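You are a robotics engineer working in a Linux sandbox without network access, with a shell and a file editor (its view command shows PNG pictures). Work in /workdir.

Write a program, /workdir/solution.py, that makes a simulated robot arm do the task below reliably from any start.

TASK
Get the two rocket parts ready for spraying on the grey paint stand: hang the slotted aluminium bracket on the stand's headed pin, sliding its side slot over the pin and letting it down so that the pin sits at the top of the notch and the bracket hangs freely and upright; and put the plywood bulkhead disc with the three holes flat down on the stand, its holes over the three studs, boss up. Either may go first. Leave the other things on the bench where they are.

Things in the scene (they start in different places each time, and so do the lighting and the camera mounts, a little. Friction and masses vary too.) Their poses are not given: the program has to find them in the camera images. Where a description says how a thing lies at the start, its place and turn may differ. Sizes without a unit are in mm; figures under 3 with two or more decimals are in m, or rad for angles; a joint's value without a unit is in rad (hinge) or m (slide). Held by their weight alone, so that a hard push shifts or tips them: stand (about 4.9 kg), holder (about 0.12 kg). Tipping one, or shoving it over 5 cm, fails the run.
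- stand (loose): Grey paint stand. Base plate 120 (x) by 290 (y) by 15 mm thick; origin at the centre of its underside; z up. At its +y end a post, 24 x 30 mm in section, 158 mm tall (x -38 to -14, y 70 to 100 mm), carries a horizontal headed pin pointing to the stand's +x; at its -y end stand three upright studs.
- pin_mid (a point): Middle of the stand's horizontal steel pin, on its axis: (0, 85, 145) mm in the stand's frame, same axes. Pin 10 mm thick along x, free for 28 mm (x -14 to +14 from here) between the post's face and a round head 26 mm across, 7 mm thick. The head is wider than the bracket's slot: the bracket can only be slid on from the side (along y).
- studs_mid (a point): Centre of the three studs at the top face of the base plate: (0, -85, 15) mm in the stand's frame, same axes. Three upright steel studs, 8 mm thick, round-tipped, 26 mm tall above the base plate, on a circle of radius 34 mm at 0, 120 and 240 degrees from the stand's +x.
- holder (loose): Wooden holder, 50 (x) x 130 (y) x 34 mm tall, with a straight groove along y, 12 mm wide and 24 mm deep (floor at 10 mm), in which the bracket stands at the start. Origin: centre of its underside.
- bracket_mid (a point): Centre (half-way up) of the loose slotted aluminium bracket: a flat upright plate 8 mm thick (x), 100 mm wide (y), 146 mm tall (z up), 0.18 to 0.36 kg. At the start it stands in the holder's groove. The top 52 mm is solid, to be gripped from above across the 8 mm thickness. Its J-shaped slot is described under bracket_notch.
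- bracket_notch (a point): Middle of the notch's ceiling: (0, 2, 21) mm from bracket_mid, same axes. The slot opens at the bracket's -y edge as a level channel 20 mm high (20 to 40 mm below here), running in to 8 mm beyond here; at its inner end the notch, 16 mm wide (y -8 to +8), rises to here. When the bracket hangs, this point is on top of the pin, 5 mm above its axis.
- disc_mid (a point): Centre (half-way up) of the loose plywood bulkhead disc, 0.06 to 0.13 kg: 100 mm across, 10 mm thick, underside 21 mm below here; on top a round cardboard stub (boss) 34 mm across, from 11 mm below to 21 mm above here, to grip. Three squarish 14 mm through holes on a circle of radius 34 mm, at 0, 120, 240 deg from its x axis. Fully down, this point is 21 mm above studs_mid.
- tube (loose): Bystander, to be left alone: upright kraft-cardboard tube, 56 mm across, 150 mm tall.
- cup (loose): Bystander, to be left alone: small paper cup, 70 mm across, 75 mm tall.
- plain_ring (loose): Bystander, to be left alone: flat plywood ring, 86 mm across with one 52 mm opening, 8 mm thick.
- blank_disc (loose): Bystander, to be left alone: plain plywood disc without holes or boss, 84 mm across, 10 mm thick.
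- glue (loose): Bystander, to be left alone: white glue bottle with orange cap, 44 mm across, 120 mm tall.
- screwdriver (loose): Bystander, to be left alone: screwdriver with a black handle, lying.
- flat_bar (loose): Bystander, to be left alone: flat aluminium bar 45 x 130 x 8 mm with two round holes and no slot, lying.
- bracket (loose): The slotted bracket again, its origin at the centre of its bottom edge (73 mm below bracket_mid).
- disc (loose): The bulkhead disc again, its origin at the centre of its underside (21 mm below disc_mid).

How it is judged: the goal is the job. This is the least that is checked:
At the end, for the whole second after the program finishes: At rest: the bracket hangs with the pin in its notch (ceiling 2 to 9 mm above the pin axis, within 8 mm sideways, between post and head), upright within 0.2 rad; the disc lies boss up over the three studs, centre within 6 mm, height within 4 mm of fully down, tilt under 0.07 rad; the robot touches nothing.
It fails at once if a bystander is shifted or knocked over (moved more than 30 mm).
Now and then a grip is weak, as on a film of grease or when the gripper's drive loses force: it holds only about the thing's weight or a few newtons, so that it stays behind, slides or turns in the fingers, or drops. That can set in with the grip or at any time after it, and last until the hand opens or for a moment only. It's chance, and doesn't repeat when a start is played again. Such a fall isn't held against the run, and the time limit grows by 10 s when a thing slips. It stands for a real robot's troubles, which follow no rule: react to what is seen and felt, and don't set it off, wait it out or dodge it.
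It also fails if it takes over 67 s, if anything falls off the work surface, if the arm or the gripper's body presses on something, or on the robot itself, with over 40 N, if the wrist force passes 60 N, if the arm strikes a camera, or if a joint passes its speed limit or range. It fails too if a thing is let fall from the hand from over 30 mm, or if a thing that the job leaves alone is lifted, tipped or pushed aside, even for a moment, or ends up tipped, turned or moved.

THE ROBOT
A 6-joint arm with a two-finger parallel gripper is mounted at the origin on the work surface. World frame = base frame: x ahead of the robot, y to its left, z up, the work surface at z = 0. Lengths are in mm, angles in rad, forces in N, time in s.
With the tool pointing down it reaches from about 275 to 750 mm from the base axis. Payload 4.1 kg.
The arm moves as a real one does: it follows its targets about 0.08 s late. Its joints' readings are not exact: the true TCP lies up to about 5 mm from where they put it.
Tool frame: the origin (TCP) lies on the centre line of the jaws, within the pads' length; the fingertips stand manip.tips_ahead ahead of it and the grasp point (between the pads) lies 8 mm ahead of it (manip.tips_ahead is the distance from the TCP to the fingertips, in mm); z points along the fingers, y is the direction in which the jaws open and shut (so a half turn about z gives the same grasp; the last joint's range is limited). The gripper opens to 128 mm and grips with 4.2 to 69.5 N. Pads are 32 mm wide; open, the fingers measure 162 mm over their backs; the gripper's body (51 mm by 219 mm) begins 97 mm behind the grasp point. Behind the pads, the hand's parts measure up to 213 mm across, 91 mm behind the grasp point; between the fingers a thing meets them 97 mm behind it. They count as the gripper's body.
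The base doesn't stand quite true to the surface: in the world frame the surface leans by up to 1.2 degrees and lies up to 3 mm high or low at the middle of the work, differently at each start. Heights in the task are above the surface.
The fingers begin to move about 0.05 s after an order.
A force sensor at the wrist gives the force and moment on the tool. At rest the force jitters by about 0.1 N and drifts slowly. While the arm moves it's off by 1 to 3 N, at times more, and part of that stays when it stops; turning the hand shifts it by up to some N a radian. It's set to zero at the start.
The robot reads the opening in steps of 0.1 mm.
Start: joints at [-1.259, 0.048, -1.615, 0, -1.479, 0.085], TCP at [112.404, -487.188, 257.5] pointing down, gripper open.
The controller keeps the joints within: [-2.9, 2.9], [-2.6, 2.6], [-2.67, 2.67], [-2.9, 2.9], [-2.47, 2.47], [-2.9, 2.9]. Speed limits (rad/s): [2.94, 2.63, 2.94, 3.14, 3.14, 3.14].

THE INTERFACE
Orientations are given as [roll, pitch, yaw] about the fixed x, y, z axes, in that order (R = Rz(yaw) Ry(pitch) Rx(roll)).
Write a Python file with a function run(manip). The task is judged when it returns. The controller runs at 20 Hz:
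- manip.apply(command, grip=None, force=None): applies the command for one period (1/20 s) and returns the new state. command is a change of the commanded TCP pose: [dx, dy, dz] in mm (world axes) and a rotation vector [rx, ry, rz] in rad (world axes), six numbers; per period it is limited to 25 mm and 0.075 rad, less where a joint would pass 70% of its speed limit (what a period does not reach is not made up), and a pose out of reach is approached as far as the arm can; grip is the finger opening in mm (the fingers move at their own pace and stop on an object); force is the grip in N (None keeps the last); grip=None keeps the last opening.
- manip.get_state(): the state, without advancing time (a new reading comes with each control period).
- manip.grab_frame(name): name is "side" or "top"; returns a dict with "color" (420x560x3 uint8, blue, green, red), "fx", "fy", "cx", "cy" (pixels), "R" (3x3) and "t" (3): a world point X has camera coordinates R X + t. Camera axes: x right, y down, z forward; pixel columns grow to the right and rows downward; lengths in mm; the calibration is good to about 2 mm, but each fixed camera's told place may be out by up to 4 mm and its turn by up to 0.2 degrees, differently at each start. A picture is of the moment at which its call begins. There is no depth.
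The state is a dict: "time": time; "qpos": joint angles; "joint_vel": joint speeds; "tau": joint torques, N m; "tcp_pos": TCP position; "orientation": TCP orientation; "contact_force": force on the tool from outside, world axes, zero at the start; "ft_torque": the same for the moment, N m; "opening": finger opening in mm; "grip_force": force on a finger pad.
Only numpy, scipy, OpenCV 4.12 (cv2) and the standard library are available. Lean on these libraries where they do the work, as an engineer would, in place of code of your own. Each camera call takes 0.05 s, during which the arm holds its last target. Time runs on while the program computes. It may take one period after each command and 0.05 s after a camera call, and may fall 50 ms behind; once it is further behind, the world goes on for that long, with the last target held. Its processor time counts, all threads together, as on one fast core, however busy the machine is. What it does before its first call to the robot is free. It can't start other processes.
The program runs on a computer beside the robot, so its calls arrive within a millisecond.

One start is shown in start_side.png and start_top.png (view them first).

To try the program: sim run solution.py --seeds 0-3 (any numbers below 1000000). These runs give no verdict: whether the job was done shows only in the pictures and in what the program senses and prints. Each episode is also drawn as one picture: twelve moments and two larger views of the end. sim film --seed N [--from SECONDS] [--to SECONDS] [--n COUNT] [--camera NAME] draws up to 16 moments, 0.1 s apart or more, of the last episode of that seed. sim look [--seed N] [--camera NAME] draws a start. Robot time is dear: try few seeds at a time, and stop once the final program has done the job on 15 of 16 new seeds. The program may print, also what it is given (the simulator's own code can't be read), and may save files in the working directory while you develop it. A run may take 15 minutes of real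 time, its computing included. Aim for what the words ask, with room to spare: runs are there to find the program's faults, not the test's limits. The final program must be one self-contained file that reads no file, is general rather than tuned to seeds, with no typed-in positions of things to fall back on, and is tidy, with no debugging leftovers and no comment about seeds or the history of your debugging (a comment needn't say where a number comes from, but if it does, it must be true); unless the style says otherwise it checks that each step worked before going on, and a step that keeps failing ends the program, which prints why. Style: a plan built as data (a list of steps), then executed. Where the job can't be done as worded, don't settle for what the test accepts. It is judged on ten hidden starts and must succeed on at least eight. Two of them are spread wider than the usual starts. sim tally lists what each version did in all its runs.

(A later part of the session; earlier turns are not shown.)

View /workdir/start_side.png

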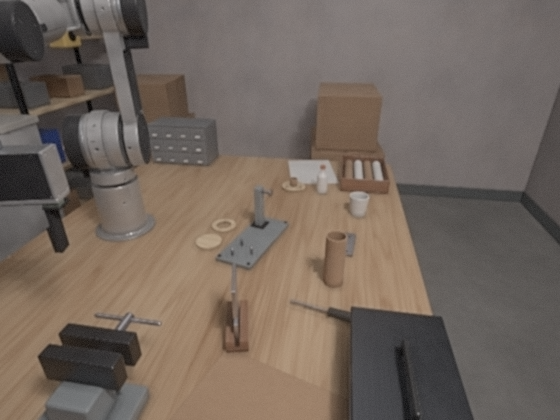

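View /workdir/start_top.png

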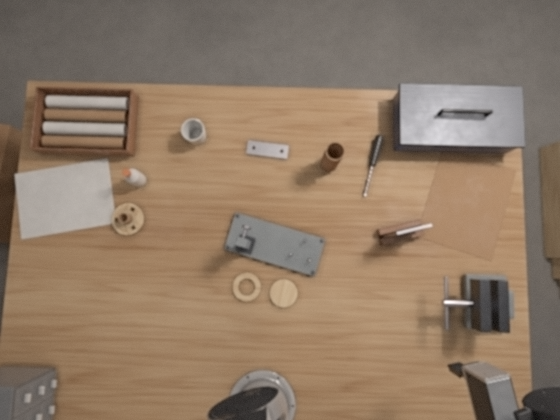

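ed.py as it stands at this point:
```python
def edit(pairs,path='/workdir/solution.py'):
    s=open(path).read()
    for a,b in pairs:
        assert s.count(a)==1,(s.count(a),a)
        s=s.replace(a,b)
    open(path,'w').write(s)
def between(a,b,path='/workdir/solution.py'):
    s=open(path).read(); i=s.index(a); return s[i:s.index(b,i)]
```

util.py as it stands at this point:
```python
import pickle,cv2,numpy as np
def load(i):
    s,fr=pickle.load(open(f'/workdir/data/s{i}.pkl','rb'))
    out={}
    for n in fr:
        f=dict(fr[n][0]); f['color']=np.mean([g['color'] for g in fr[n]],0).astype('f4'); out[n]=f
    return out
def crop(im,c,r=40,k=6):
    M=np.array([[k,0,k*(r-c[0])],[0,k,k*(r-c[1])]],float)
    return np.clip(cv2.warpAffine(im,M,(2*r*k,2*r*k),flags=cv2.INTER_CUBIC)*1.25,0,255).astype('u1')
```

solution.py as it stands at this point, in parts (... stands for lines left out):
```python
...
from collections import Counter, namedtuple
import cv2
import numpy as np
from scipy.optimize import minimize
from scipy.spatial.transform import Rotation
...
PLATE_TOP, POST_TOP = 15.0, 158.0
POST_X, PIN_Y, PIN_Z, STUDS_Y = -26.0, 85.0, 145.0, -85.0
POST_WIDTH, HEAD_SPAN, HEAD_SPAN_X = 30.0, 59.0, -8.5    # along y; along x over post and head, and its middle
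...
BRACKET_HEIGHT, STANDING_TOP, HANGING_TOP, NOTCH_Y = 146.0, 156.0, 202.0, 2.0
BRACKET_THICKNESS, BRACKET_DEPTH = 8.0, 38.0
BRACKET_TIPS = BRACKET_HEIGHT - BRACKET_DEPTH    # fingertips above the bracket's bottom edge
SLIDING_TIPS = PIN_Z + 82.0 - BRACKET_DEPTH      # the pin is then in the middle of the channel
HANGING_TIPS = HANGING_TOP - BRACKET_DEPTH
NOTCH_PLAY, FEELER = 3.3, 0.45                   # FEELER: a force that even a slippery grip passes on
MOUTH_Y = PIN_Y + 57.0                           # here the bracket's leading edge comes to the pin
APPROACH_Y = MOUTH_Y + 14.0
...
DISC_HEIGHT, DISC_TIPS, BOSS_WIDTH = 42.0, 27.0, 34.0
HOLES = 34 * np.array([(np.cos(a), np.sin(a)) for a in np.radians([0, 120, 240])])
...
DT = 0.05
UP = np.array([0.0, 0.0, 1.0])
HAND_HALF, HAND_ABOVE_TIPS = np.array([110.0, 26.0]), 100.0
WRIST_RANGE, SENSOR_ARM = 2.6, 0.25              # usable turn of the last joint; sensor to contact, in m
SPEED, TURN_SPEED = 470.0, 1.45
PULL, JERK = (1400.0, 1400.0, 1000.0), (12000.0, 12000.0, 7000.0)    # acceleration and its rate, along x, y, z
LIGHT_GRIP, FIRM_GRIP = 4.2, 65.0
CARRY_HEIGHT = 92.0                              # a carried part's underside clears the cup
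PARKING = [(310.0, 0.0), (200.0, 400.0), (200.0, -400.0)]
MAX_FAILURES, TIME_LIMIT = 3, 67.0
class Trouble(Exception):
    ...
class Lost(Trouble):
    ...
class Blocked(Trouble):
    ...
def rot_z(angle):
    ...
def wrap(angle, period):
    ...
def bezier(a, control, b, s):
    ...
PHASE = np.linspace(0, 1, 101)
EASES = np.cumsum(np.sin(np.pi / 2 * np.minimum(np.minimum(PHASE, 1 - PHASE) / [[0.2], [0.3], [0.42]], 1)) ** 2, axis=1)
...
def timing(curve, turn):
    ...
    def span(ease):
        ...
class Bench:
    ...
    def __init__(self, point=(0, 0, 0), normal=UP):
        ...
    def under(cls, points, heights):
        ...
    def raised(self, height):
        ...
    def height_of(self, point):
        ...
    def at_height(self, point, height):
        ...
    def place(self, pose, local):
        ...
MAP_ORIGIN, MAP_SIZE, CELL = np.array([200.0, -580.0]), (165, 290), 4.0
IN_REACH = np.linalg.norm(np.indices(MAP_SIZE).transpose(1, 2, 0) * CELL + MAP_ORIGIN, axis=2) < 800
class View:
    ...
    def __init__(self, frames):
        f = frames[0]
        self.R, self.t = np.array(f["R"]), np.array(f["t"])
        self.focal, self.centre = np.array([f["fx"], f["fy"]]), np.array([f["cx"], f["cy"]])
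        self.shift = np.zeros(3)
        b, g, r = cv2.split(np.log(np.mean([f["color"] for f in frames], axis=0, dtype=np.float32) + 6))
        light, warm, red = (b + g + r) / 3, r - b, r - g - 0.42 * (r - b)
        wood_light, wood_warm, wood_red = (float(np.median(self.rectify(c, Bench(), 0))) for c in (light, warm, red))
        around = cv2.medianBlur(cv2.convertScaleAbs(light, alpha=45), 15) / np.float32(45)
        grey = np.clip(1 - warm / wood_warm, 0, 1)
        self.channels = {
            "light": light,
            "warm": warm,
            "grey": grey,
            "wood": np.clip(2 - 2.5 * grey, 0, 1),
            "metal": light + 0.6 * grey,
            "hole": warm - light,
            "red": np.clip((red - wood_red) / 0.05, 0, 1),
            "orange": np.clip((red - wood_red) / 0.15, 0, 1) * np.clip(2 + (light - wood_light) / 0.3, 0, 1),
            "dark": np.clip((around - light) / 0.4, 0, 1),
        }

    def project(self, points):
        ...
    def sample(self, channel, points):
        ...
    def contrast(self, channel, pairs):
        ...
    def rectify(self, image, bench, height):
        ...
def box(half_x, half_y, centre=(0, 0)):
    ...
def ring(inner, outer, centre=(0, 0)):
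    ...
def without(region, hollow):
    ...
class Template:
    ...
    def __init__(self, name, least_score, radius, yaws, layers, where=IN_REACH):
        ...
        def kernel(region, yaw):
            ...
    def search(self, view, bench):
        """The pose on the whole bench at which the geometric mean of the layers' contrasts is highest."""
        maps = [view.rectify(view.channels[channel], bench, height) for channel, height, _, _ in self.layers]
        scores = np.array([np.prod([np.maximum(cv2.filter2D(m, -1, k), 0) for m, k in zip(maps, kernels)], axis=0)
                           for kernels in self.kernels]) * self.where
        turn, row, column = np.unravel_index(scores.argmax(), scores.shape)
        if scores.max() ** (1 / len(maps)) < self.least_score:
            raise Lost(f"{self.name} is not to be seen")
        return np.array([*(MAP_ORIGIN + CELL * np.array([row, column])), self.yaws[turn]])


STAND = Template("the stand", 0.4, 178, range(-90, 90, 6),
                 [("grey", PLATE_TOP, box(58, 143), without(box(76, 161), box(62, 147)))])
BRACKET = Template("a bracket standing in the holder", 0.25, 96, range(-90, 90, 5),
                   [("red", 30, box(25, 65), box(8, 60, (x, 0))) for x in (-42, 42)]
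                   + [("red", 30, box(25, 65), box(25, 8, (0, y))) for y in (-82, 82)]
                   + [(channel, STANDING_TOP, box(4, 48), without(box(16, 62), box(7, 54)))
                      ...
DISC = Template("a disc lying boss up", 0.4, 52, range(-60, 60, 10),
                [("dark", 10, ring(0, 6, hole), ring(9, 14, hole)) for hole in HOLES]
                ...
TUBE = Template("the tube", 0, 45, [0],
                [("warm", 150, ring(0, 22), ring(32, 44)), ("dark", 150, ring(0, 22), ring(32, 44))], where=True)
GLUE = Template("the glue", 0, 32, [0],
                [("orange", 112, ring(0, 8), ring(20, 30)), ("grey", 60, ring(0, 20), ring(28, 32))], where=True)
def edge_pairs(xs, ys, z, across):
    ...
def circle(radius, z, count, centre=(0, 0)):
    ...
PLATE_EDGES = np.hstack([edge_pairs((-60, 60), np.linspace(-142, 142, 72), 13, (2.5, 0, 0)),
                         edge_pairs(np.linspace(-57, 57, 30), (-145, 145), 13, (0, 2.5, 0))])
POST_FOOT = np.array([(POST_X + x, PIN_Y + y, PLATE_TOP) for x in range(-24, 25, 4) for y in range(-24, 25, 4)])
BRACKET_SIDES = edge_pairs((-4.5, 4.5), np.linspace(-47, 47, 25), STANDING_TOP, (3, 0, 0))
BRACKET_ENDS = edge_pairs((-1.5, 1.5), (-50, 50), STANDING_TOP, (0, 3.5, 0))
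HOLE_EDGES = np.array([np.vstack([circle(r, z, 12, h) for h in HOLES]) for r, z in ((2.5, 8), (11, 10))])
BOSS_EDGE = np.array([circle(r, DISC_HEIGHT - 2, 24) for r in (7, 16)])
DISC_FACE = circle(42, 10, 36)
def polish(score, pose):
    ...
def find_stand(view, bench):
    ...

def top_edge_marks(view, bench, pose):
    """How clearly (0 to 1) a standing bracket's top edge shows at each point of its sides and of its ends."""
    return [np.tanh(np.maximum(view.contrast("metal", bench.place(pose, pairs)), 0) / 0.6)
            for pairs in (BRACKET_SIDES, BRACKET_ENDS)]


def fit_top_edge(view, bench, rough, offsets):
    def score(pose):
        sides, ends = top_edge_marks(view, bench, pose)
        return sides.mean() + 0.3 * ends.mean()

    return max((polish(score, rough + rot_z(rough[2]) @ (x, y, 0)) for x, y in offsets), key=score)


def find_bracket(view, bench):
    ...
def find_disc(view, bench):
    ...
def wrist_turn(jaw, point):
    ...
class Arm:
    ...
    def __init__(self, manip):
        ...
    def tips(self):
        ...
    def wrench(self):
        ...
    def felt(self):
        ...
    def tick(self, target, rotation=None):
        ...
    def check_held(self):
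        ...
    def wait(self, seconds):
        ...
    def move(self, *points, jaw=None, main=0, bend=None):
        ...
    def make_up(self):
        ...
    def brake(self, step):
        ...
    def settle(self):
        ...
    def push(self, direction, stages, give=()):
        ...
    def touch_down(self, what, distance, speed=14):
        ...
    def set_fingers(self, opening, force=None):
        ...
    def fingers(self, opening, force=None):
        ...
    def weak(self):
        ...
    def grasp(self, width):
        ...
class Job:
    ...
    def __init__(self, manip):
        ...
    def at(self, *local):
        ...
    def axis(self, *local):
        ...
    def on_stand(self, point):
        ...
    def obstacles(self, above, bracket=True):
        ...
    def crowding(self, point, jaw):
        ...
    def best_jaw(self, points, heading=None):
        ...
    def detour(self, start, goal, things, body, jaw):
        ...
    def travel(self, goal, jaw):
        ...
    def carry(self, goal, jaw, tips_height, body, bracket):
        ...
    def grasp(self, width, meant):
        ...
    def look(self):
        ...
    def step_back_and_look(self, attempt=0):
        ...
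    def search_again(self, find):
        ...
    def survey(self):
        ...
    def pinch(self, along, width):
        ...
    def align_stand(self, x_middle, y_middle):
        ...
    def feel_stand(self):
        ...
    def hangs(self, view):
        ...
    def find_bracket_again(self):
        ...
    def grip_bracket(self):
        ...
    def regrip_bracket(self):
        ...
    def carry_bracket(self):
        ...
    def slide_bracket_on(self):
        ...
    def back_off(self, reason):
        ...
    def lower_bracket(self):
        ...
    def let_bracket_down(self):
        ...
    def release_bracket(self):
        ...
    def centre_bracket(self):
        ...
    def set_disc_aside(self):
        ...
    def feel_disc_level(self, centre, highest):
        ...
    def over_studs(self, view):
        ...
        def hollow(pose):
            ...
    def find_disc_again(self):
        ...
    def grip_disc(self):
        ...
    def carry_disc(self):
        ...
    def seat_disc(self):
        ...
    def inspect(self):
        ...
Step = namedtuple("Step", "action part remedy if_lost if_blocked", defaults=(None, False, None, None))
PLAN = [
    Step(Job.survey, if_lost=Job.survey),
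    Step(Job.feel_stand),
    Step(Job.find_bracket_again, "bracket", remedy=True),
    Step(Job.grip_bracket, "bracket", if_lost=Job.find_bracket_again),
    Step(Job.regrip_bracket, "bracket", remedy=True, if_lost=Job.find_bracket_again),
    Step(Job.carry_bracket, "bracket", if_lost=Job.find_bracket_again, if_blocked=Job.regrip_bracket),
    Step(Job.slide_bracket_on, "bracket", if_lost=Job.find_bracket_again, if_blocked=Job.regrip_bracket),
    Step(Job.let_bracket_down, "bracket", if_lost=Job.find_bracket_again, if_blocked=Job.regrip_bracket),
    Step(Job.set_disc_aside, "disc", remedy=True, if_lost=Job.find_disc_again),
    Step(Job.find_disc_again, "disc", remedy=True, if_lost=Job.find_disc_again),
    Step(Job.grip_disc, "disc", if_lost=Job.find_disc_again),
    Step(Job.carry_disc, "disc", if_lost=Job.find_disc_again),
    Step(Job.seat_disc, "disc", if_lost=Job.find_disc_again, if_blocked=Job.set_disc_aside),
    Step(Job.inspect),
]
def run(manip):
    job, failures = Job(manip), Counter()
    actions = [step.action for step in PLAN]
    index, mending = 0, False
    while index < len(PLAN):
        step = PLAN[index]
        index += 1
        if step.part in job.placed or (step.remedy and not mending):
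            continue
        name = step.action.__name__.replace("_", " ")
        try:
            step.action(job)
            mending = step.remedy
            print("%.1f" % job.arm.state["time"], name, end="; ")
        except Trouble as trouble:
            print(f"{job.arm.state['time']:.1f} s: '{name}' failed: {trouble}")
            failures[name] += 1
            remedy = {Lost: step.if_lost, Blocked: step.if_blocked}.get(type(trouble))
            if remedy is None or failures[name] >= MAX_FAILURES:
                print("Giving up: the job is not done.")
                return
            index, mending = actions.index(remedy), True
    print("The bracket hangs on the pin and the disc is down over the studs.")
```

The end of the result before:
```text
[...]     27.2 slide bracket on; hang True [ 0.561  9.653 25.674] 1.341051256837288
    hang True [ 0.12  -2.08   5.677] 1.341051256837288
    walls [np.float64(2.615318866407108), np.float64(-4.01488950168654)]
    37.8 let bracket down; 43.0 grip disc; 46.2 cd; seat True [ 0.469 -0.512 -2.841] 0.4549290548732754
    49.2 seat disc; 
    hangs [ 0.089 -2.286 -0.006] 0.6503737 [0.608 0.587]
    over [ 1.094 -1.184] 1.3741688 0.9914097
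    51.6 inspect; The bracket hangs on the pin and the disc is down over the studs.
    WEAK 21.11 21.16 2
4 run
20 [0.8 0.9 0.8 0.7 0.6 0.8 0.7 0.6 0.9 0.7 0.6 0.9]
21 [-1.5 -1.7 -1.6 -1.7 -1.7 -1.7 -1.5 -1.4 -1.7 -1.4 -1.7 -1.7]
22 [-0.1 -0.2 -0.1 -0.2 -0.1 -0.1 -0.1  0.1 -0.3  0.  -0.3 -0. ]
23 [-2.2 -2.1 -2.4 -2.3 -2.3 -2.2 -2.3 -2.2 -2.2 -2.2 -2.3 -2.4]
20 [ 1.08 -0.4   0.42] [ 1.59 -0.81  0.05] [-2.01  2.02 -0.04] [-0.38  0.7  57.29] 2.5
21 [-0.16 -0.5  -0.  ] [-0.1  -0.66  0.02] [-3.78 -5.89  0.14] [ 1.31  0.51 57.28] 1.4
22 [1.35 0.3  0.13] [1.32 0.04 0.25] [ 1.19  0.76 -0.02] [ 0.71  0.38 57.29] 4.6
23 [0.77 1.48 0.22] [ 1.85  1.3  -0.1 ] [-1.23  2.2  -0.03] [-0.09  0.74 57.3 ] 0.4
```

```bash
cd /workdir; cp solution.py dbg.py; python3 - <<'E'
import re
from ed import *
s=open('solution.py').read()
s=''.join(l for l in s.splitlines(True) if not re.match(r'''\s*(print\("(pinch|hangs|sag|slide|hang|caught|walls|over|disc again|seat|felt gap)"|\[self.manip.grab_frame\('side'\))''',l))
open('solution.py','w').write(s)
edit([('''            print("%.1f" % job.arm.state["time"], name, end="; ")\n''','')])
E
grep -n "print(" solution.py; awk 'length>120{print FILENAME":"FNR": "length}' solution.py; sed -n '/^def wrist_turn/,$p' solution.py
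```

```text
467:            print(f"{self.state['time']:.1f} s: the grip is weak")
876:            print("There is no time for a last look; both parts were felt to be in place.")
920:            print(f"{job.arm.state['time']:.1f} s: '{name}' failed: {trouble}")
924:                print("Giving up: the job is not done.")
927:    print("The bracket hangs on the pin and the disc is down over the studs.")
solution.py:836: 125
def wrist_turn(jaw, point):
    """The last joint's angle, roughly, with the hand over `point` and the jaws opening along heading `jaw`."""
    return np.arctan2(point[1], point[0]) - jaw + np.pi / 2


class Arm:
    """Moves the fingertips with the hand square to the bench, and watches what it holds."""

    def __init__(self, manip):
        self.manip, self.state = manip, manip.get_state()
        self.target = self.tips
        self.rotation = Rotation.from_euler("xyz", self.state["orientation"])
        self.jaw = self.state["orientation"][2] + np.pi / 2
        self.tilt = np.eye(3)
        self.grip = self.force = self.held_width = None
        self.readings = [self.wrench]

    @property
    def tips(self):
        hand = Rotation.from_euler("xyz", self.state["orientation"])
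        return self.state["tcp_pos"] + hand.apply(UP * self.manip.tips_ahead)

    @property
    def wrench(self):
        """Force on the tool; then its level part again, from the moment, which is less noisy."""
        mx, my, _ = self.state["ft_torque"]
        force = self.state["contact_force"]
        return np.array([force, (-my / SENSOR_ARM, mx / SENSOR_ARM, force[2])])

    def felt(self):
        return np.mean(self.readings[-3:], axis=0)

    def tick(self, target, rotation=None):
        rotation = self.rotation if rotation is None else rotation
        ahead = UP * self.manip.tips_ahead
        shift = target - rotation.apply(ahead) - self.target + self.rotation.apply(ahead)
        self.state = self.manip.apply(np.r_[shift, (rotation * self.rotation.inv()).as_rotvec()], self.grip, self.force)
        self.target, self.rotation = target, rotation
        self.readings.append(self.wrench)

    def check_held(self):
        if self.held_width and self.state["opening"] < self.held_width - 3:
            self.held_width = None
            raise Lost("the part has left the fingers")

    def wait(self, seconds):
        for _ in range(round(seconds / DT)):
            self.tick(self.target)
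            self.check_held()

    def move(self, *points, jaw=None, main=0, bend=None):
        """Go through `points` on smooth, slightly overlapping legs.

        On the leg numbered `main` the hand turns to `jaw` and the path is drawn towards the point `bend`.
        """
        ends = np.array([self.target, *points])
        a, b = ends[:-1], ends[1:]
        controls = (a + b) / 2
        if bend is not None:
            controls[main] = bend
        jaw0, rotation0 = self.jaw, self.rotation
        turn = 0.0 if jaw is None else jaw - jaw0
        square = Rotation.from_matrix(self.tilt @ rot_z(jaw0 - np.pi / 2) @ np.diag([1.0, -1.0, -1.0]))
        lean = (square * rotation0.inv()).as_rotvec()

        turns = np.zeros(len(a))
        turns[main] = max(abs(turn), 0.85 * abs(wrist_turn(jaw0 + turn, b[main]) - wrist_turn(jaw0, a[main])))
        spans, eases = map(np.array, zip(*map(timing, zip(a, controls, b), turns)))
        starts = np.r_[0, np.cumsum(spans[:-1] - 0.3 * np.minimum(spans[:-1], spans[1:]))]

        for t in np.arange(DT, starts[-1] + spans[-1] + DT, DT):
            s = np.array([np.interp(phase, PHASE, ease) for phase, ease in zip((t - starts) / spans, eases)])
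            before, self.jaw = self.target, jaw0 + turn * s[main]
            self.tick(ends[0] + (bezier(a, controls, b, s[:, None]) - a).sum(0),
                      Rotation.from_rotvec(self.tilt[:, 2] * turn * s[main])
                      * Rotation.from_rotvec(lean * s[main]) * rotation0)
            try:
                self.check_held()
            except Lost:
                self.brake(self.target - before)
                raise
        if not self.settle():
            self.make_up()

    def make_up(self):
        """Add the part of a move that the controller has dropped, unless something is in the way."""
        goal, self.target = self.target, self.tips
        if np.linalg.norm(self.wrench[0]) < 8 and np.linalg.norm(goal - self.target) < 30:
            for point in np.linspace(self.target, goal, 15)[1:]:
                self.tick(point)
            if self.settle():
                return
        raise Trouble("the arm did not get to its goal")

    def brake(self, step):
        ticks = int(np.linalg.norm(step) / 3) + 1
        for share in np.linspace(1, 0, ticks + 1)[1:]:
            self.tick(self.target + share * step)

    def settle(self):
        """Wait for the hand to stand still; returns whether it is at its target."""
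        places = [self.tips]
        while len(places) < 3 or (np.ptp(places[-3:], axis=0).max() > 0.7 and len(places) < 12):
            self.wait(DT)
            places.append(self.tips)
        return np.linalg.norm(self.tips - self.target) < 4

    def push(self, direction, stages, give=()):
        """Advance in stages (distance, speed, force limit), yielding to forces along the axes `give`.

        Returns the fingertips' place when the limit was met, or None if it was not.
        """
        base, gone, end, pace = self.felt(), 0.0, 0.0, 0.0
        give = np.reshape(give, (-1, 3))
        given = np.zeros(len(give))
        for distance, speed, limit in stages:
            end += distance
            while gone < end:
                pace += np.clip(speed - pace, -200 * DT, 200 * DT)
                gone += pace * DT
                side = give @ (self.wrench - base)[0]
                yielded = np.clip(given + 0.04 * (side - np.clip(side, -1, 1)), -5, 5) - given
                given += yielded
                self.tick(self.target + direction * pace * DT + yielded @ give)
                self.check_held()
                if (base - self.wrench)[1] @ direction > limit:
                    touch = self.tips
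                    self.tick(self.target + direction * ((touch - self.target) @ direction))
                    return touch
        return None

    def touch_down(self, what, distance, speed=14):
        touch = self.push(-self.tilt[:, 2], [(distance, speed, 2.5)])
        if touch is None:
            raise Lost(f"{what} was not felt")
        return touch

    def set_fingers(self, opening, force=None):
        self.grip, self.force, self.held_width = opening, force, None

    def fingers(self, opening, force=None):
        """Move the fingers until they stand still; returns the opening."""
        self.set_fingers(opening, force)
        openings = []
        while len(openings) < 4 or (np.ptp(openings[-2:]) > 0.4 and len(openings) < 40):
            self.wait(DT)
            openings.append(self.state["opening"])
        return openings[-1]

    @property
    def weak(self):
        return self.state["grip_force"] < 0.9 * FIRM_GRIP

    def grasp(self, width):
        """Close gently, so that the part can line up with the pads, then firmly; again if the grip reads weak."""
        for _ in range(MAX_FAILURES):
            self.fingers(0, 10)
            opening = self.fingers(0, FIRM_GRIP)
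            if abs(opening - width) > 3:
                raise Lost(f"the fingers closed to {opening:.1f} mm, not to {width:.0f}")
            if not self.weak:
                self.held_width = opening
                return
            print(f"{self.state['time']:.1f} s: the grip is weak")
            self.fingers(width + 7)
        raise Lost("no firm grip was had")


# ---------------------------------------------------------------- the job

class Job:
    """What is known of the scene, and the actions that the plan is made of."""

    def __init__(self, manip):
        self.manip, self.arm, self.bench = manip, Arm(manip), Bench()
        self.camera_shift = np.zeros(3)
        self.first_view = self.stand = self.bracket = self.disc = self.disc_home = None
        self.bystanders = []
        self.disc_level = self.turn = self.empty_weight = 0.0
        self.high = 0.0               # how much higher than meant the fingers sit on the part they hold
        self.slot_in_doubt = False
        self.placed = set()

    # -- places and clearances

    def at(self, *local):
        return self.bench.place(self.stand, local)

    def axis(self, *local):
        return self.at(*local) - self.at(0, 0, 0)

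    def on_stand(self, point):
        return (point - self.at(0, 0, 0)) @ self.bench.tilt @ rot_z(self.stand[2])

    def obstacles(self, above, bracket=True):
        """Upright cylinders (x, y, radius) around the things that reach higher than `above`."""
        things = self.bystanders + [(*self.at(x, PIN_Y, PIN_Z)[:2], r, POST_TOP)
                                    for x, r in ((POST_X, 19), (0, 8), (17, 13))]
        if bracket and "bracket" in self.placed:
            things += [(*self.at(0, PIN_Y + y, PIN_Z)[:2], 14, HANGING_TOP) for y in range(-44, 45, 22)]
        elif bracket:
            things += [(*self.bench.place(self.bracket, (0, y, 100))[:2], 16, STANDING_TOP) for y in range(-44, 45, 22)]
        return np.array([t[:3] for t in things if t[3] > above]).reshape(-1, 3)

    def crowding(self, point, jaw):
        """How much room the hand's body lacks, with the fingertips at `point`; very high if the wrist can't turn so."""
        things = self.obstacles(self.bench.height_of(point) + HAND_ABOVE_TIPS - 12)
        beyond = abs((things[:, :2] - point[:2]) @ rot_z(jaw)[:2, :2]) - HAND_HALF
        room = np.linalg.norm(np.maximum(beyond, 0), axis=1) - things[:, 2]
        return 25 - room.min(initial=25) + 1000 * (abs(wrist_turn(jaw, point)) > WRIST_RANGE)

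    def best_jaw(self, points, heading=None):
        """The nearest jaw heading that is free at all points: along `heading`, if that is given."""
        now = self.arm.jaw
        options = now + np.radians(range(-180, 180, 10)) if heading is None else heading + np.pi * np.arange(-3, 4)
        return min(options, key=lambda jaw: abs(jaw - now) + sum(self.crowding(p, jaw) for p in points))

    def detour(self, start, goal, things, body, jaw):
        """The bend of the shortest arc within reach that keeps `body` off `things`, and the room it lacks.

        `body` is (offsets across the jaws' heading, radius).
        """
        s = np.linspace(0, 1, 41)
        steps = np.arange(-420, 421, 35)
        bends = (start + goal) / 2 + np.array([(x, y, 0) for x in steps for y in steps]) @ self.bench.tilt.T
        arcs = bezier(start[:2], bends[:, None, :2], goal[:2], s[:, None])
        reach = np.linalg.norm(arcs, axis=2)
        lack = np.maximum(reach - max(730, reach[0, 0], reach[0, -1]), min(300, reach[0, 0], reach[0, -1]) - reach)
        headings = self.arm.jaw + (jaw - self.arm.jaw) * s
        across = np.c_[-np.sin(headings), np.cos(headings)]
        from_ends = np.minimum(*(np.linalg.norm(arcs - end[:2], axis=2) for end in (start, goal)))
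        margin = np.minimum(3 + 0.2 * from_ends, 25)
        for x, y, radius in things:
            for offset in body[0]:
                room = np.linalg.norm(arcs + offset * across - (x, y), axis=2) - radius - body[1]
                lack = np.maximum(lack, margin - room)
        lack = np.maximum(lack.max(axis=1), 0)
        best = np.argmin(np.linalg.norm(np.diff(arcs, axis=1), axis=2).sum(axis=1) + 100 * lack)
        return bends[best], lack[best]

    def travel(self, goal, jaw):
        """Take the empty hand to `goal`, over everything."""
        height = (HANGING_TOP if "bracket" in self.placed else POST_TOP) + 32
        start, over = (self.bench.at_height(p, max(height, self.bench.height_of(p))) for p in (self.arm.target, goal))
        self.arm.move(start, over, goal, jaw=jaw, main=1, bend=self.detour(start, over, [], None, jaw)[0])

    def carry(self, goal, jaw, tips_height, body, bracket):
        """Take a part to `goal`: low, around the tall things, or over them if there is no way around."""
        for underside in (CARRY_HEIGHT, POST_TOP + 20, HANGING_TOP + 20):
            start, over = (self.bench.at_height(p, underside + tips_height) for p in (self.arm.target, goal))
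            bend, lack = self.detour(start, over, self.obstacles(underside - 12, bracket), body, jaw)
            if lack < 3:
                break
        self.arm.move(start, over, goal, jaw=jaw, main=1, bend=bend)

    def grasp(self, width, meant):
        self.arm.grasp(width)
        self.high = (self.arm.tips - meant) @ self.bench.normal

    def look(self):
        view = View([self.manip.grab_frame("top") for _ in range(3)])
        view.shift = self.camera_shift
        return view

    def step_back_and_look(self, attempt=0):
        spot = self.bench.place((*PARKING[attempt % len(PARKING)], 0), (HANGING_TOP + 40) * UP)
        self.travel(spot, self.best_jaw([spot]))
        return self.look()

    def search_again(self, find):
        """Look for a lost part, from up to as many parking places as there are."""
        for attempt in range(len(PARKING)):
            view = self.step_back_and_look(attempt)
            try:
                return view, find(view, self.bench)
            except Lost as trouble:
                reason = trouble
        raise Trouble(reason)

    # -- finding the things

    def survey(self):
        view = self.first_view = self.look()
        self.stand, self.bracket = find_stand(view, self.bench), find_bracket(view, self.bench)
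        self.bystanders = [(*template.search(view, self.bench)[:2], radius, height)
                           for template, radius, height in ((TUBE, 33, 150), (GLUE, 27, 120))]

    def pinch(self, along, width):
        """Close slowly until a finger meets something fixed of known width; where its middle lies on the jaws' axis."""
        arm = self.arm
        before, opening = arm.felt(), arm.state["opening"]
        while arm.state["grip_force"] < 1:
            opening -= 6 if opening > width + 26 else 1.5
            if opening < width - 12:
                raise Trouble("the post is not between the fingers")
            arm.set_fingers(opening, LIGHT_GRIP)
            arm.wait(DT)
        arm.wait(DT)
        slack = arm.state["opening"] - width
        middle = arm.tips + along * np.sign((arm.wrench - before)[1] @ along) * slack / 2
        arm.set_fingers(106)
        arm.wait(0.1)
        return middle

    def align_stand(self, x_middle, y_middle):
        ex, ey, expected = self.axis(1, 0, 0), self.axis(0, 1, 0), self.at(HEAD_SPAN_X, PIN_Y, PIN_Z)
        error = ex * ((x_middle - expected) @ ex) + ey * ((y_middle - expected) @ ey)
        self.stand = self.stand + (error[0], error[1], 0)

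    def feel_stand(self):
        """Touch the post's top, pinch it both ways, touch the base plate twice; correct bench, stand and camera."""
< truncated lines 318-331 >
...]))
        x_middle = self.pinch(self.axis(1, 0, 0), HEAD_SPAN)
        self.align_stand(x_middle, y_middle)

        spots = [self.at(x, -15, PLATE_TOP + 8) for x in (-40, 40)]
        arm.move(self.at(HEAD_SPAN_X, PIN_Y, above + 4), self.at(-40, -15, above + 4), jaw=self.best_jaw(spots), main=1)
        arm.set_fingers(0, 20)
        arm.move(spots[0])
        touches.append(arm.touch_down("the base plate", 16))
        arm.move(spots[0], spots[1])
        touches.append(arm.touch_down("the base plate", 16))

        self.bench = Bench.under(touches, (POST_TOP, PLATE_TOP, PLATE_TOP))
        if self.bench.normal[2] < np.cos(0.04):
            raise Trouble("the touches do not fit a stand on the bench")
        arm.tilt = self.bench.tilt
        view = self.first_view
        self.stand = find_stand(view, self.bench)
        seen = self.at(0, 0, 0)
        self.align_stand(x_middle, y_middle)
        view.shift = self.camera_shift = view.shift + self.at(0, 0, 0) - seen
        self.bracket = find_bracket(view, self.bench)
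        self.disc = self.disc_home = find_disc(view, self.bench)

    # -- the bracket

    def hangs(self, view):
        """Whether the bracket's top edge is seen where it is when the bracket hangs upright."""
        level = self.bench.raised(HANGING_TOP - STANDING_TOP)
        expected = np.array([*self.at(0, PIN_Y - NOTCH_Y, HANGING_TOP - STANDING_TOP)[:2], self.stand[2]])
        pose = fit_top_edge(view, level, expected, [(-4, 0), (4, 0)])
        sides, ends = top_edge_marks(view, level, pose)
        return (np.all(abs(rot_z(-pose[2]) @ (pose - expected)) < (12, 9, 0.2))
                and sides.reshape(2, -1).min(0).mean() > 0.15 and ends.reshape(2, 2).mean(0).min() > 0.1)

    def find_bracket_again(self):
        self.arm.fingers(32)
        view, pose = self.search_again(lambda view, bench: None if self.hangs(view) else find_bracket(view, bench))
        if pose is None:
            self.placed.add("bracket")
        else:
            self.bracket = pose

    def grip_bracket(self):
        """Grip it, taking the slot to open to the side that needs the smaller turn; sliding it on tests that."""
        self.turn = wrap(self.stand[2] - self.bracket[2], np.pi)
        self.bracket[2] = self.stand[2] - self.turn
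        grip = self.bench.place(self.bracket, (0, NOTCH_Y, STANDING_TOP - BRACKET_DEPTH))
        pin = self.at(0, APPROACH_Y, SLIDING_TIPS)
        jaw = min(self.bracket[2] + np.pi * np.arange(-3, 4),
                  key=lambda j: abs(j - self.arm.jaw) + self.crowding(grip, j) + self.crowding(pin, j + self.turn))
        self.arm.set_fingers(36)
        self.travel(grip, jaw)
        self.empty_weight = self.arm.felt()[0, 2]
        self.grasp(BRACKET_THICKNESS, grip)

    def regrip_bracket(self):
        """Stand it on the base plate between loose fingers, which squares it, and grip it afresh."""
        arm, side, clear = self.arm, 45, SLIDING_TIPS + 12
        rest = self.at(side, 20, PLATE_TOP + BRACKET_TIPS)
        arm.move(self.at(side, APPROACH_Y, clear), self.at(side, 20, clear), rest + self.axis(0, 0, 46))
        touch = arm.touch_down("the base plate under the bracket", 56, 22)
        sag = self.bench.height_of(touch) - self.bench.height_of(rest) - self.high
        arm.set_fingers(13)
        arm.move(rest)
        self.grasp(BRACKET_THICKNESS, rest)
        self.turn = 0.0
        if self.slot_in_doubt and abs(sag) < 2.5:    # it sat true in the hand, so its slot is on the other side
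            self.turn = min((-np.pi, np.pi), key=lambda t: abs(wrist_turn(arm.jaw + t, rest)))

    def carry_bracket(self):
        self.slot_in_doubt = False
        self.carry(self.at(0, APPROACH_Y, SLIDING_TIPS + self.high), self.arm.jaw + self.turn, BRACKET_TIPS,
                   (range(-45, 46, 18), 9), bracket=False)
        if self.arm.weak:
            raise Blocked("the grip has become too weak to feel the way")

    def slide_bracket_on(self):
        """Slowly through the slot's mouth, faster along the channel, and slowly up to its end."""
        arm = self.arm
        touch = arm.push(self.axis(0, -1, 0), [(6, 22, 1.5), (17, 22, 0.6), (34, 50, 6), (7, 12, 3), (24, 12, FEELER)],
                         give=[self.axis(0, 0, 1)])
        y = self.on_stand(arm.tips)[1]
        if y > PIN_Y + 15:
            self.slot_in_doubt = abs(y - MOUTH_Y) < 6 and not arm.weak
            self.back_off("the pin does not pass along the slot")

    def back_off(self, reason):
        """Take the bracket off the pin again, unless the pin turns out to be caught in the notch."""
        arm = self.arm
        arm.move(arm.target + self.axis(0, 2, 0))
        y = self.on_stand(arm.target)[1]
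        caught = arm.push(self.axis(0, 1, 0), [(10, 20, 4), (APPROACH_Y - y - 10, 45, 6)], give=[self.axis(0, 0, 1)])
        if caught is None:
            raise Blocked(reason)
        if self.on_stand(caught)[1] > PIN_Y + 20:
            raise Trouble("the bracket is jammed on the pin")

    def lower_bracket(self):
        """Lower the bracket until the pin bears it; returns how far it went down."""
        arm = self.arm
        start = self.on_stand(arm.target)[2]
        fall = start - HANGING_TIPS - self.high
        touch = arm.push(self.axis(0, 0, -1), [(fall - 6, 24, 2), (10, 10, 2)], give=[self.axis(0, 1, 0)])
        if touch is None and arm.felt()[0, 2] < self.empty_weight - 1.2:
            arm.move(arm.target + self.axis(0, 0, fall + 4))
            self.back_off("the pin does not take the bracket's weight")
        return start - self.on_stand(arm.target)[2]

    def let_bracket_down(self):
        """Let go only with the pin in the notch: the bracket has gone well down, or it is caught both ways."""
        arm, outward = self.arm, self.axis(0, 1, 0)
        for _ in range(MAX_FAILURES):
            arm.move(arm.target + NOTCH_PLAY * outward)
            if self.lower_bracket() > 13:
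                break
            arm.move(arm.target + self.axis(0, 0, 2))
            if arm.push(outward, [(11, 12, FEELER)]) is not None:
                arm.move(arm.target - NOTCH_PLAY * outward)
                self.lower_bracket()
                break
            arm.push(-outward, [(10, 25, 2), (22, 12, FEELER)], give=[self.axis(0, 0, 1)])
        else:
            self.back_off("the notch was not found")
        slipped = arm.weak or abs(self.on_stand(arm.tips)[2] - HANGING_TIPS - self.high) > 2.5
        self.release_bracket()
        if slipped:
            self.centre_bracket()
        self.placed.add("bracket")

    def release_bracket(self):
        self.arm.wait(0.15)
        self.arm.fingers(36)

    def centre_bracket(self):
        """A bracket that slipped may hang askew, with the pin in a corner: hang it again, midway between the walls."""
        arm, outward, grip = self.arm, self.axis(0, 1, 0), self.at(0, PIN_Y, HANGING_TIPS)
        arm.move(grip)
        self.grasp(BRACKET_THICKNESS, grip)
        arm.move(grip + self.axis(0, 0, 5))
        walls = []
        for side in (outward, -outward):
            arm.push(side, [(9, 10, 1.5)])
            walls.append(arm.tips)
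            arm.move(arm.target - side * 2)
        arm.move(arm.target + outward * ((np.mean(walls, axis=0) - arm.target) @ outward))
        arm.push(self.axis(0, 0, -1), [(9, 10, 2)])
        self.release_bracket()

    # -- the disc

    def set_disc_aside(self):
        arm = self.arm
        self.carry(self.bench.place(self.disc_home, (0, 0, DISC_TIPS + 20)), arm.jaw - self.turn,
                   DISC_TIPS, ([0], 52), bracket=True)
        arm.touch_down("the bench under the disc", 30, 20)

    def feel_disc_level(self, centre, highest):
        """The height of the disc's underside above the bench, from a touch on its boss."""
        over = self.bench.at_height(centre, highest + DISC_HEIGHT + 6)
        if np.linalg.norm(self.arm.target[:2] - over[:2]) < 10:
            self.arm.move(over)
            self.arm.fingers(12, 20)
        else:
            self.arm.set_fingers(12, 20)
            self.travel(over, self.best_jaw([self.bench.at_height(centre, DISC_HEIGHT)]))
        level = self.bench.height_of(self.arm.touch_down("the disc's boss", highest + 14, 20)) - DISC_HEIGHT
        self.arm.move(self.arm.target + self.axis(0, 0, 8))
        return level

    def over_studs(self, view):
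        """Whether the disc's face and the hollow of its boss are seen centred over the studs."""
        level, expected = self.bench.raised(PLATE_TOP), self.at(0, STUDS_Y, PLATE_TOP) * (1, 1, 0)

        def hollow(pose):
            return view.contrast("hole", level.place((pose[0], pose[1], 0), BOSS_EDGE)).mean()

        pose = polish(hollow, expected)
        face = view.sample("wood", level.place(pose, DISC_FACE)).mean()
        return np.linalg.norm((pose - expected)[:2]) < 8 and hollow(pose) > 0.15 and face > 0.6

    def find_disc_again(self):
        """Look for it; on or beside the stand or the holder, feel how high it lies."""
        self.arm.fingers(56)
        studs = self.at(0, STUDS_Y, 0)
        view, pose = self.search_again(
            lambda view, bench: np.r_[studs[:2], self.stand[2]] if self.over_studs(view) else find_disc(view, bench))
        centre = self.bench.place(pose, (0, 0, 0))
        x, y, _ = self.on_stand(centre)
        self.disc, self.disc_level = pose, 0.0
        if (abs(x) < 115 and abs(y) < 200) or np.linalg.norm(pose[:2] - self.bracket[:2]) < 115:
            self.disc_level = self.feel_disc_level(centre, 45)
            if np.linalg.norm(centre - studs) < 12 and abs(self.disc_level - PLATE_TOP) < 2.5:
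                self.placed.add("disc")
                return
            self.disc = find_disc(view, self.bench.raised(self.disc_level))

    def grip_disc(self):
        """Squeeze the boss one way, then grip it at right angles to that: it is then centred in the hand."""
        arm = self.arm
        grip = self.bench.place(self.disc, (0, 0, self.disc_level + DISC_TIPS))
        seat = self.at(0, STUDS_Y, PLATE_TOP + DISC_TIPS)
        least = wrap(self.stand[2] - self.disc[2], 2 * np.pi / 3)
        headings = arm.jaw + np.radians(range(-180, 181, 10))
        at_grip = [self.crowding(grip, jaw) for jaw in headings]
        turns = (least, least - np.sign(least) * 2 * np.pi / 3)
        at_seat = [[self.crowding(seat, jaw + turn) + abs(turn) for turn in turns] for jaw in headings]
        first, second = min(((i, j) for i in range(len(headings)) for j in (i - 9, i + 9) if 0 <= j < len(headings)),
                            key=lambda o: abs(headings[o[0]] - arm.jaw) + at_grip[o[0]] + at_grip[o[1]] + min(at_seat[o[1]]))
        self.turn = turns[np.argmin(at_seat[second])]

        arm.set_fingers(58)
        self.travel(grip, headings[first])
        if not -3 < arm.fingers(0, 10) - BOSS_WIDTH < 12:    # a disc that lies tilted reads wider
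            raise Lost("the boss is not between the fingers")
        arm.set_fingers(52)
        arm.wait(0.1)
        if max(at_grip[min(first, second):max(first, second) + 1]) > 10:
            clear = self.bench.at_height(grip, HANGING_TOP + 20 - HAND_ABOVE_TIPS)
            arm.move(clear, clear, grip, jaw=headings[second], main=1)
        else:
            arm.move(grip, jaw=headings[second])
        self.grasp(BOSS_WIDTH, grip)

    def carry_disc(self):
        self.carry(self.at(0, STUDS_Y, PLATE_TOP + 36 + DISC_TIPS), self.arm.jaw + self.turn,
                   DISC_TIPS, ([0], 52), bracket=True)

    def seat_disc(self):
        """Lower it over the studs, yielding sideways; if it stops at an odd height, let go and feel how it lies."""
        arm = self.arm
        touch = arm.push(self.axis(0, 0, -1), [(16, 16, 10), (13, 22, 8), (12, 10, 5)],
                         give=[self.axis(1, 0, 0), self.axis(0, 1, 0)])
        gap = self.bench.height_of(arm.tips) - DISC_TIPS - self.high - PLATE_TOP
        if gap > 18:
            raise Blocked("the holes do not meet the studs")
        arm.fingers(46)
        if touch is None or abs(gap) > 3:
            gap = self.feel_disc_level(self.at(0, STUDS_Y, 0), PLATE_TOP + max(gap, 0) + 8) - PLATE_TOP
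            if abs(gap) > 2.5:
                raise Lost("the disc is not down on the base plate")
        self.placed.add("disc")

    # -- the result

    def inspect(self):
        if self.arm.state["time"] > TIME_LIMIT - 6:
            self.arm.move(self.arm.target + 30 * UP)
            print("There is no time for a last look; both parts were felt to be in place.")
            return
        view = self.step_back_and_look()
        if not self.hangs(view):
            raise Trouble("the bracket is not seen hanging upright")
        if not self.over_studs(view):
            raise Trouble("the disc is not seen over the studs")


# A step is skipped once its part is placed. A remedy is entered only after a failure, and leads on down the list.
Step = namedtuple("Step", "action part remedy if_lost if_blocked", defaults=(None, False, None, None))

PLAN = [
    Step(Job.survey, if_lost=Job.survey),
    Step(Job.feel_stand),
    Step(Job.find_bracket_again, "bracket", remedy=True),
    Step(Job.grip_bracket, "bracket", if_lost=Job.find_bracket_again),
    Step(Job.regrip_bracket, "bracket", remedy=True, if_lost=Job.find_bracket_again),
    Step(Job.carry_bracket, "bracket", if_lost=Job.find_bracket_again, if_blocked=Job.regrip_bracket),
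    Step(Job.slide_bracket_on, "bracket", if_lost=Job.find_bracket_again, if_blocked=Job.regrip_bracket),
    Step(Job.let_bracket_down, "bracket", if_lost=Job.find_bracket_again, if_blocked=Job.regrip_bracket),
    Step(Job.set_disc_aside, "disc", remedy=True, if_lost=Job.find_disc_again),
    Step(Job.find_disc_again, "disc", remedy=True, if_lost=Job.find_disc_again),
    Step(Job.grip_disc, "disc", if_lost=Job.find_disc_again),
    Step(Job.carry_disc, "disc", if_lost=Job.find_disc_again),
    Step(Job.seat_disc, "disc", if_lost=Job.find_disc_again, if_blocked=Job.set_disc_aside),
    Step(Job.inspect),
]


def run(manip):
    job, failures = Job(manip), Counter()
    actions = [step.action for step in PLAN]
    index, mending = 0, False
    while index < len(PLAN):
        step = PLAN[index]
        index += 1
        if step.part in job.placed or (step.remedy and not mending):
            continue
        name = step.action.__name__.replace("_", " ")
        try:
            step.action(job)
            mending = step.remedy
        except Trouble as trouble:
            print(f"{job.arm.state['time']:.1f} s: '{name}' failed: {trouble}")
            failures[name] += 1
            remedy = {Lost: step.if_lost, Blocked: step.if_blocked}.get(type(trouble))
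            if remedy is None or failures[name] >= MAX_FAILURES:
                print("Giving up: the job is not done.")
                return
            index, mending = actions.index(remedy), True
    print("The bracket hangs on the pin and the disc is down over the studs.")
```

```bash
cd /workdir; cat > pp.py <<'E'
import pickle,os,importlib,sys,numpy as np,cv2
from solution import *
np.set_printoptions(precision=2,suppress=True)
B=Bench()
if not os.path.exists('ref.pkl'): pickle.dump([find_bracket(View(pickle.load(open(f'data/s{i}.pkl','rb'))[1]['top']),B) for i in range(24)],open('ref.pkl','wb'))
ref=pickle.load(open('ref.pkl','rb'))
def two(T,v):
    maps=[v.rectify(v.channels[c],B,h) for c,h,_,_ in T.layers]
    S=np.max([np.prod([np.maximum(cv2.filter2D(m,-1,k),0) for m,k in zip(maps,ks)],0) for ks in T.kernels],0)**(1/len(maps))*T.where
    i,j=np.unravel_index(S.argmax(),S.shape); a=S.max(); S[max(i-18,0):i+19,max(j-18,0):j+19]=0
    return '%.2f/%.2f'%(a,S.max())
for i in range(24):
    fs=pickle.load(open(f'data/s{i}.pkl','rb'))[1]['top']; v=View(fs); p=ref[i]; out=[]
    im=np.mean([f['color'] for f in fs],0); m=np.zeros((420*4,560*4),'u1')
    for hx,hy,z0,z1 in((25,65,0,34),(4.5,50.5,10,156)):
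        uv=v.project(B.place(p,[(x,y,z) for x in(-hx,hx) for y in(-hy,hy) for z in(z0,z1)]))
        cv2.fillConvexPoly(m,cv2.convexHull(np.int32(uv*4+2)),255)
    m=cv2.GaussianBlur(cv2.resize(m,(560,420),interpolation=cv2.INTER_AREA)/255.,(0,0),.7)
    c=v.project(B.place(p,(0,0,80))); yy,xx=np.indices(m.shape); m=np.maximum(m,(abs(xx-c[0])>50)|(abs(yy-c[1])>40))[...,None]
    paper=np.median(im[195:215,45:75].reshape(-1,3),0)
    for w in (v,View([dict(fs[0],color=im*m+paper*(1-m))])):
        try: q=find_bracket(w,B); d=rot_z(-p[2])@(q-p); d[2]=wrap(d[2],np.pi); out+=[two(BRACKET,w),d,'%.2f'%top_edge_marks(w,B,q)[0].mean()]
        except Lost: out+=[two(BRACKET,w),'LOST']
    print(i,*out)
E
python3 pp.py | awk '{print}' | cut -c1-100 | head -24; python3 - <<'E'
from ed import *
edit([
('''        self.channels = {''','''        wood, metal = np.clip(2 - 2.5 * grey, 0, 1), light + 0.6 * grey
        self.channels = {'''),
('''"wood": np.clip(2 - 2.5 * grey, 0, 1),
            "metal": light + 0.6 * grey,''','''"wood": wood,
            "metal": metal,
            "edge": np.tanh(cv2.magnitude(*cv2.split(np.dstack(np.gradient(metal)))) / 0.15),'''),
('"red": np.clip((red - wood_red) / 0.05, 0, 1),','"red": np.clip((red - wood_red) / 0.05, 0, 1) * wood,'),
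(between('''                   + [(channel, STANDING_TOP''',"DISC = T"),'''                   + [("grey", STANDING_TOP, box(4, 48), None), ("edge", STANDING_TOP, box(7, 50), None)])
'''),
(between('''    return [np.tanh(np.maximum(view.contrast("metal"''',"\n\n\ndef fit_top"),'''    contrasts = (view.contrast("metal", bench.place(pose, pairs)) for pairs in (BRACKET_SIDES, BRACKET_ENDS))
    return [np.tanh(np.maximum(c, -0.5 * c) / 0.6) for c in contrasts]    # it is darker only against white paper'''),
])
E
echo; python3 pp.py
```

```text
0 0.54/0.10 [0. 0. 0.] 0.90 0.48/0.09 [0.48 3.31 0.02] 0.76
1 0.70/0.13 [0. 0. 0.] 0.84 0.63/0.13 [0.1  0.54 0.01] 0.72
2 0.56/0.14 [0. 0. 0.] 0.62 0.29/0.20 [13.25 44.35  0.02] 0.45
3 0.57/0.19 [0. 0. 0.] 0.75 0.37/0.20 [-1.38  1.57  0.  ] 0.57
4 0.64/0.22 [0. 0. 0.] 0.72 0.39/0.22 [-1.9   0.22 -0.  ] 0.40
5 0.62/0.25 [0. 0. 0.] 0.76 0.38/0.25 [ 0.08 -2.82 -0.  ] 0.66
6 0.38/0.16 [0. 0. 0.] 0.79 0.36/0.16 [ 0.63 -0.78 -0.03] 0.62
7 0.57/0.14 [0. 0. 0.] 0.75 0.47/0.22 [-0.36  3.53  0.01] 0.65
8 0.36/0.14 [0. 0. 0.] 0.78 0.41/0.12 [ 0.16 -1.04 -0.02] 0.70
9 0.38/0.08 [0. 0. 0.] 0.55 0.33/0.09 [-0.28  2.57 -0.02] 0.36
10 0.69/0.16 [0. 0. 0.] 0.88 0.69/0.17 [-0.01  3.94  0.  ] 0.84
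11 0.43/0.10 [0. 0. 0.] 0.63 0.38/0.11 [  1.35 -29.82   0.04] 0.65
12 0.55/0.12 [0. 0. 0.] 0.84 0.52/0.15 [-0.34  1.68 -0.  ] 0.80
13 0.49/0.13 [0. 0. 0.] 0.75 0.30/0.21 [-23.46   5.05   0.02] 0.48
14 0.69/0.17 [0. 0. 0.] 0.85 0.62/0.19 [ -1.13 -13.22  -0.06] 0.81
15 0.55/0.12 [0. 0. 0.] 0.74 0.51/0.16 [  0.02 -27.49  -0.02] 0.69
16 0.68/0.16 [0. 0. 0.] 0.88 0.66/0.15 [-0.01  2.82 -0.  ] 0.83
17 0.41/0.13 [0. 0. 0.] 0.84 0.50/0.14 [ 0.03 -2.56  0.  ] 0.76
18 0.68/0.26 [0. 0. 0.] 0.73 0.29/0.26 [ -0.55 -22.06  -0.04] 0.74
19 0.53/0.08 [0. 0. 0.] 0.80 0.54/0.15 [  0.76 -26.29   0.03] 0.72
20 0.64/0.18 [0. 0. 0.] 0.85 0.60/0.20 [ -1.09 -18.95  -0.05] 0.80
21 0.44/0.08 [0. 0. 0.] 0.78 0.49/0.11 [  0.22 -17.8   -0.  ] 0.75
22 0.46/0.13 [0. 0. 0.] 0.53 0.37/0.22 [-29.88 -18.61   0.01] 0.60
23 0.53/0.29 [0. 0. 0.] 0.76 0.55/0.29 [-1.23  2.28  0.01] 0.61

0 0.55/0.15 [0. 0. 0.] 0.90 0.55/0.21 [0.66 0.47 0.04] 0.75
1 0.71/0.16 [0. 0. 0.] 0.84 0.72/0.27 [-0.35 -0.9  -0.01] 0.75
2 0.63/0.19 [ 0.01  0.17 -0.  ] 0.62 0.65/0.24 [-1.43 -0.91 -0.01] 0.53
3 0.61/0.24 [0. 0. 0.] 0.75 0.62/0.27 [-1.52  0.2  -0.01] 0.58
4 0.67/0.25 [0.02 0.13 0.  ] 0.72 0.68/0.29 [-1.83 -0.48 -0.02] 0.41
5 0.63/0.29 [0.01 0.15 0.  ] 0.76 0.61/0.31 [ 0.3  -2.82 -0.01] 0.66
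6 0.42/0.19 [ 0.29 -0.11 -0.01] 0.80 0.45/0.19 [ 0.43 -0.22 -0.02] 0.65
7 0.60/0.22 [-0.04  0.07 -0.  ] 0.75 0.68/0.31 [-0.59 -0.35 -0.  ] 0.65
8 0.38/0.20 [-0.    0.01  0.  ] 0.78 0.49/0.25 [ 0.34 -0.5  -0.02] 0.70
9 0.48/0.14 [-0.18 -0.43  0.01] 0.55 0.58/0.15 [-0.06 -4.27  0.  ] 0.46
10 0.67/0.20 [-0.05  0.06  0.  ] 0.88 0.74/0.23 [-0.05  3.72  0.  ] 0.84
11 0.47/0.17 [0. 0. 0.] 0.63 0.51/0.19 [ 0.09  0.49 -0.  ] 0.55
12 0.56/0.22 [0. 0. 0.] 0.84 0.66/0.29 [-0.35  1.68  0.  ] 0.80
13 0.54/0.18 [ 0.   -0.01 -0.  ] 0.75 0.58/0.23 [ 0.28 -2.16  0.02] 0.47
14 0.68/0.20 [ 0.05 -0.1  -0.  ] 0.85 0.70/0.27 [ -0.96 -13.32  -0.07] 0.80
15 0.57/0.18 [0. 0. 0.] 0.74 0.68/0.21 [-0.29  0.46  0.02] 0.64
16 0.64/0.24 [ 0.01 -0.12 -0.  ] 0.88 0.76/0.26 [-0.03  2.63 -0.  ] 0.83
17 0.42/0.17 [ 0.07 -0.08  0.  ] 0.84 0.56/0.24 [ 0.03 -2.56  0.  ] 0.76
18 0.69/0.22 [0. 0. 0.] 0.73 0.73/0.25 [ -0.45 -22.18  -0.04] 0.74
19 0.55/0.13 [0.02 0.06 0.  ] 0.80 0.65/0.21 [-0.57 -0.51  0.02] 0.63
20 0.63/0.17 [0. 0. 0.] 0.85 0.73/0.27 [ 0.27  1.9  -0.03] 0.74
21 0.46/0.17 [0. 0. 0.] 0.78 0.56/0.19 [ 0.06  0.57 -0.  ] 0.72
22 0.58/0.27 [ 0.14 -0.3   0.  ] 0.53 0.66/0.29 [-0.5   1.7  -0.02] 0.45
23 0.55/0.29 [-0.1  -0.02  0.  ] 0.76 0.78/0.30 [-1.26  2.2   0.01] 0.61
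```

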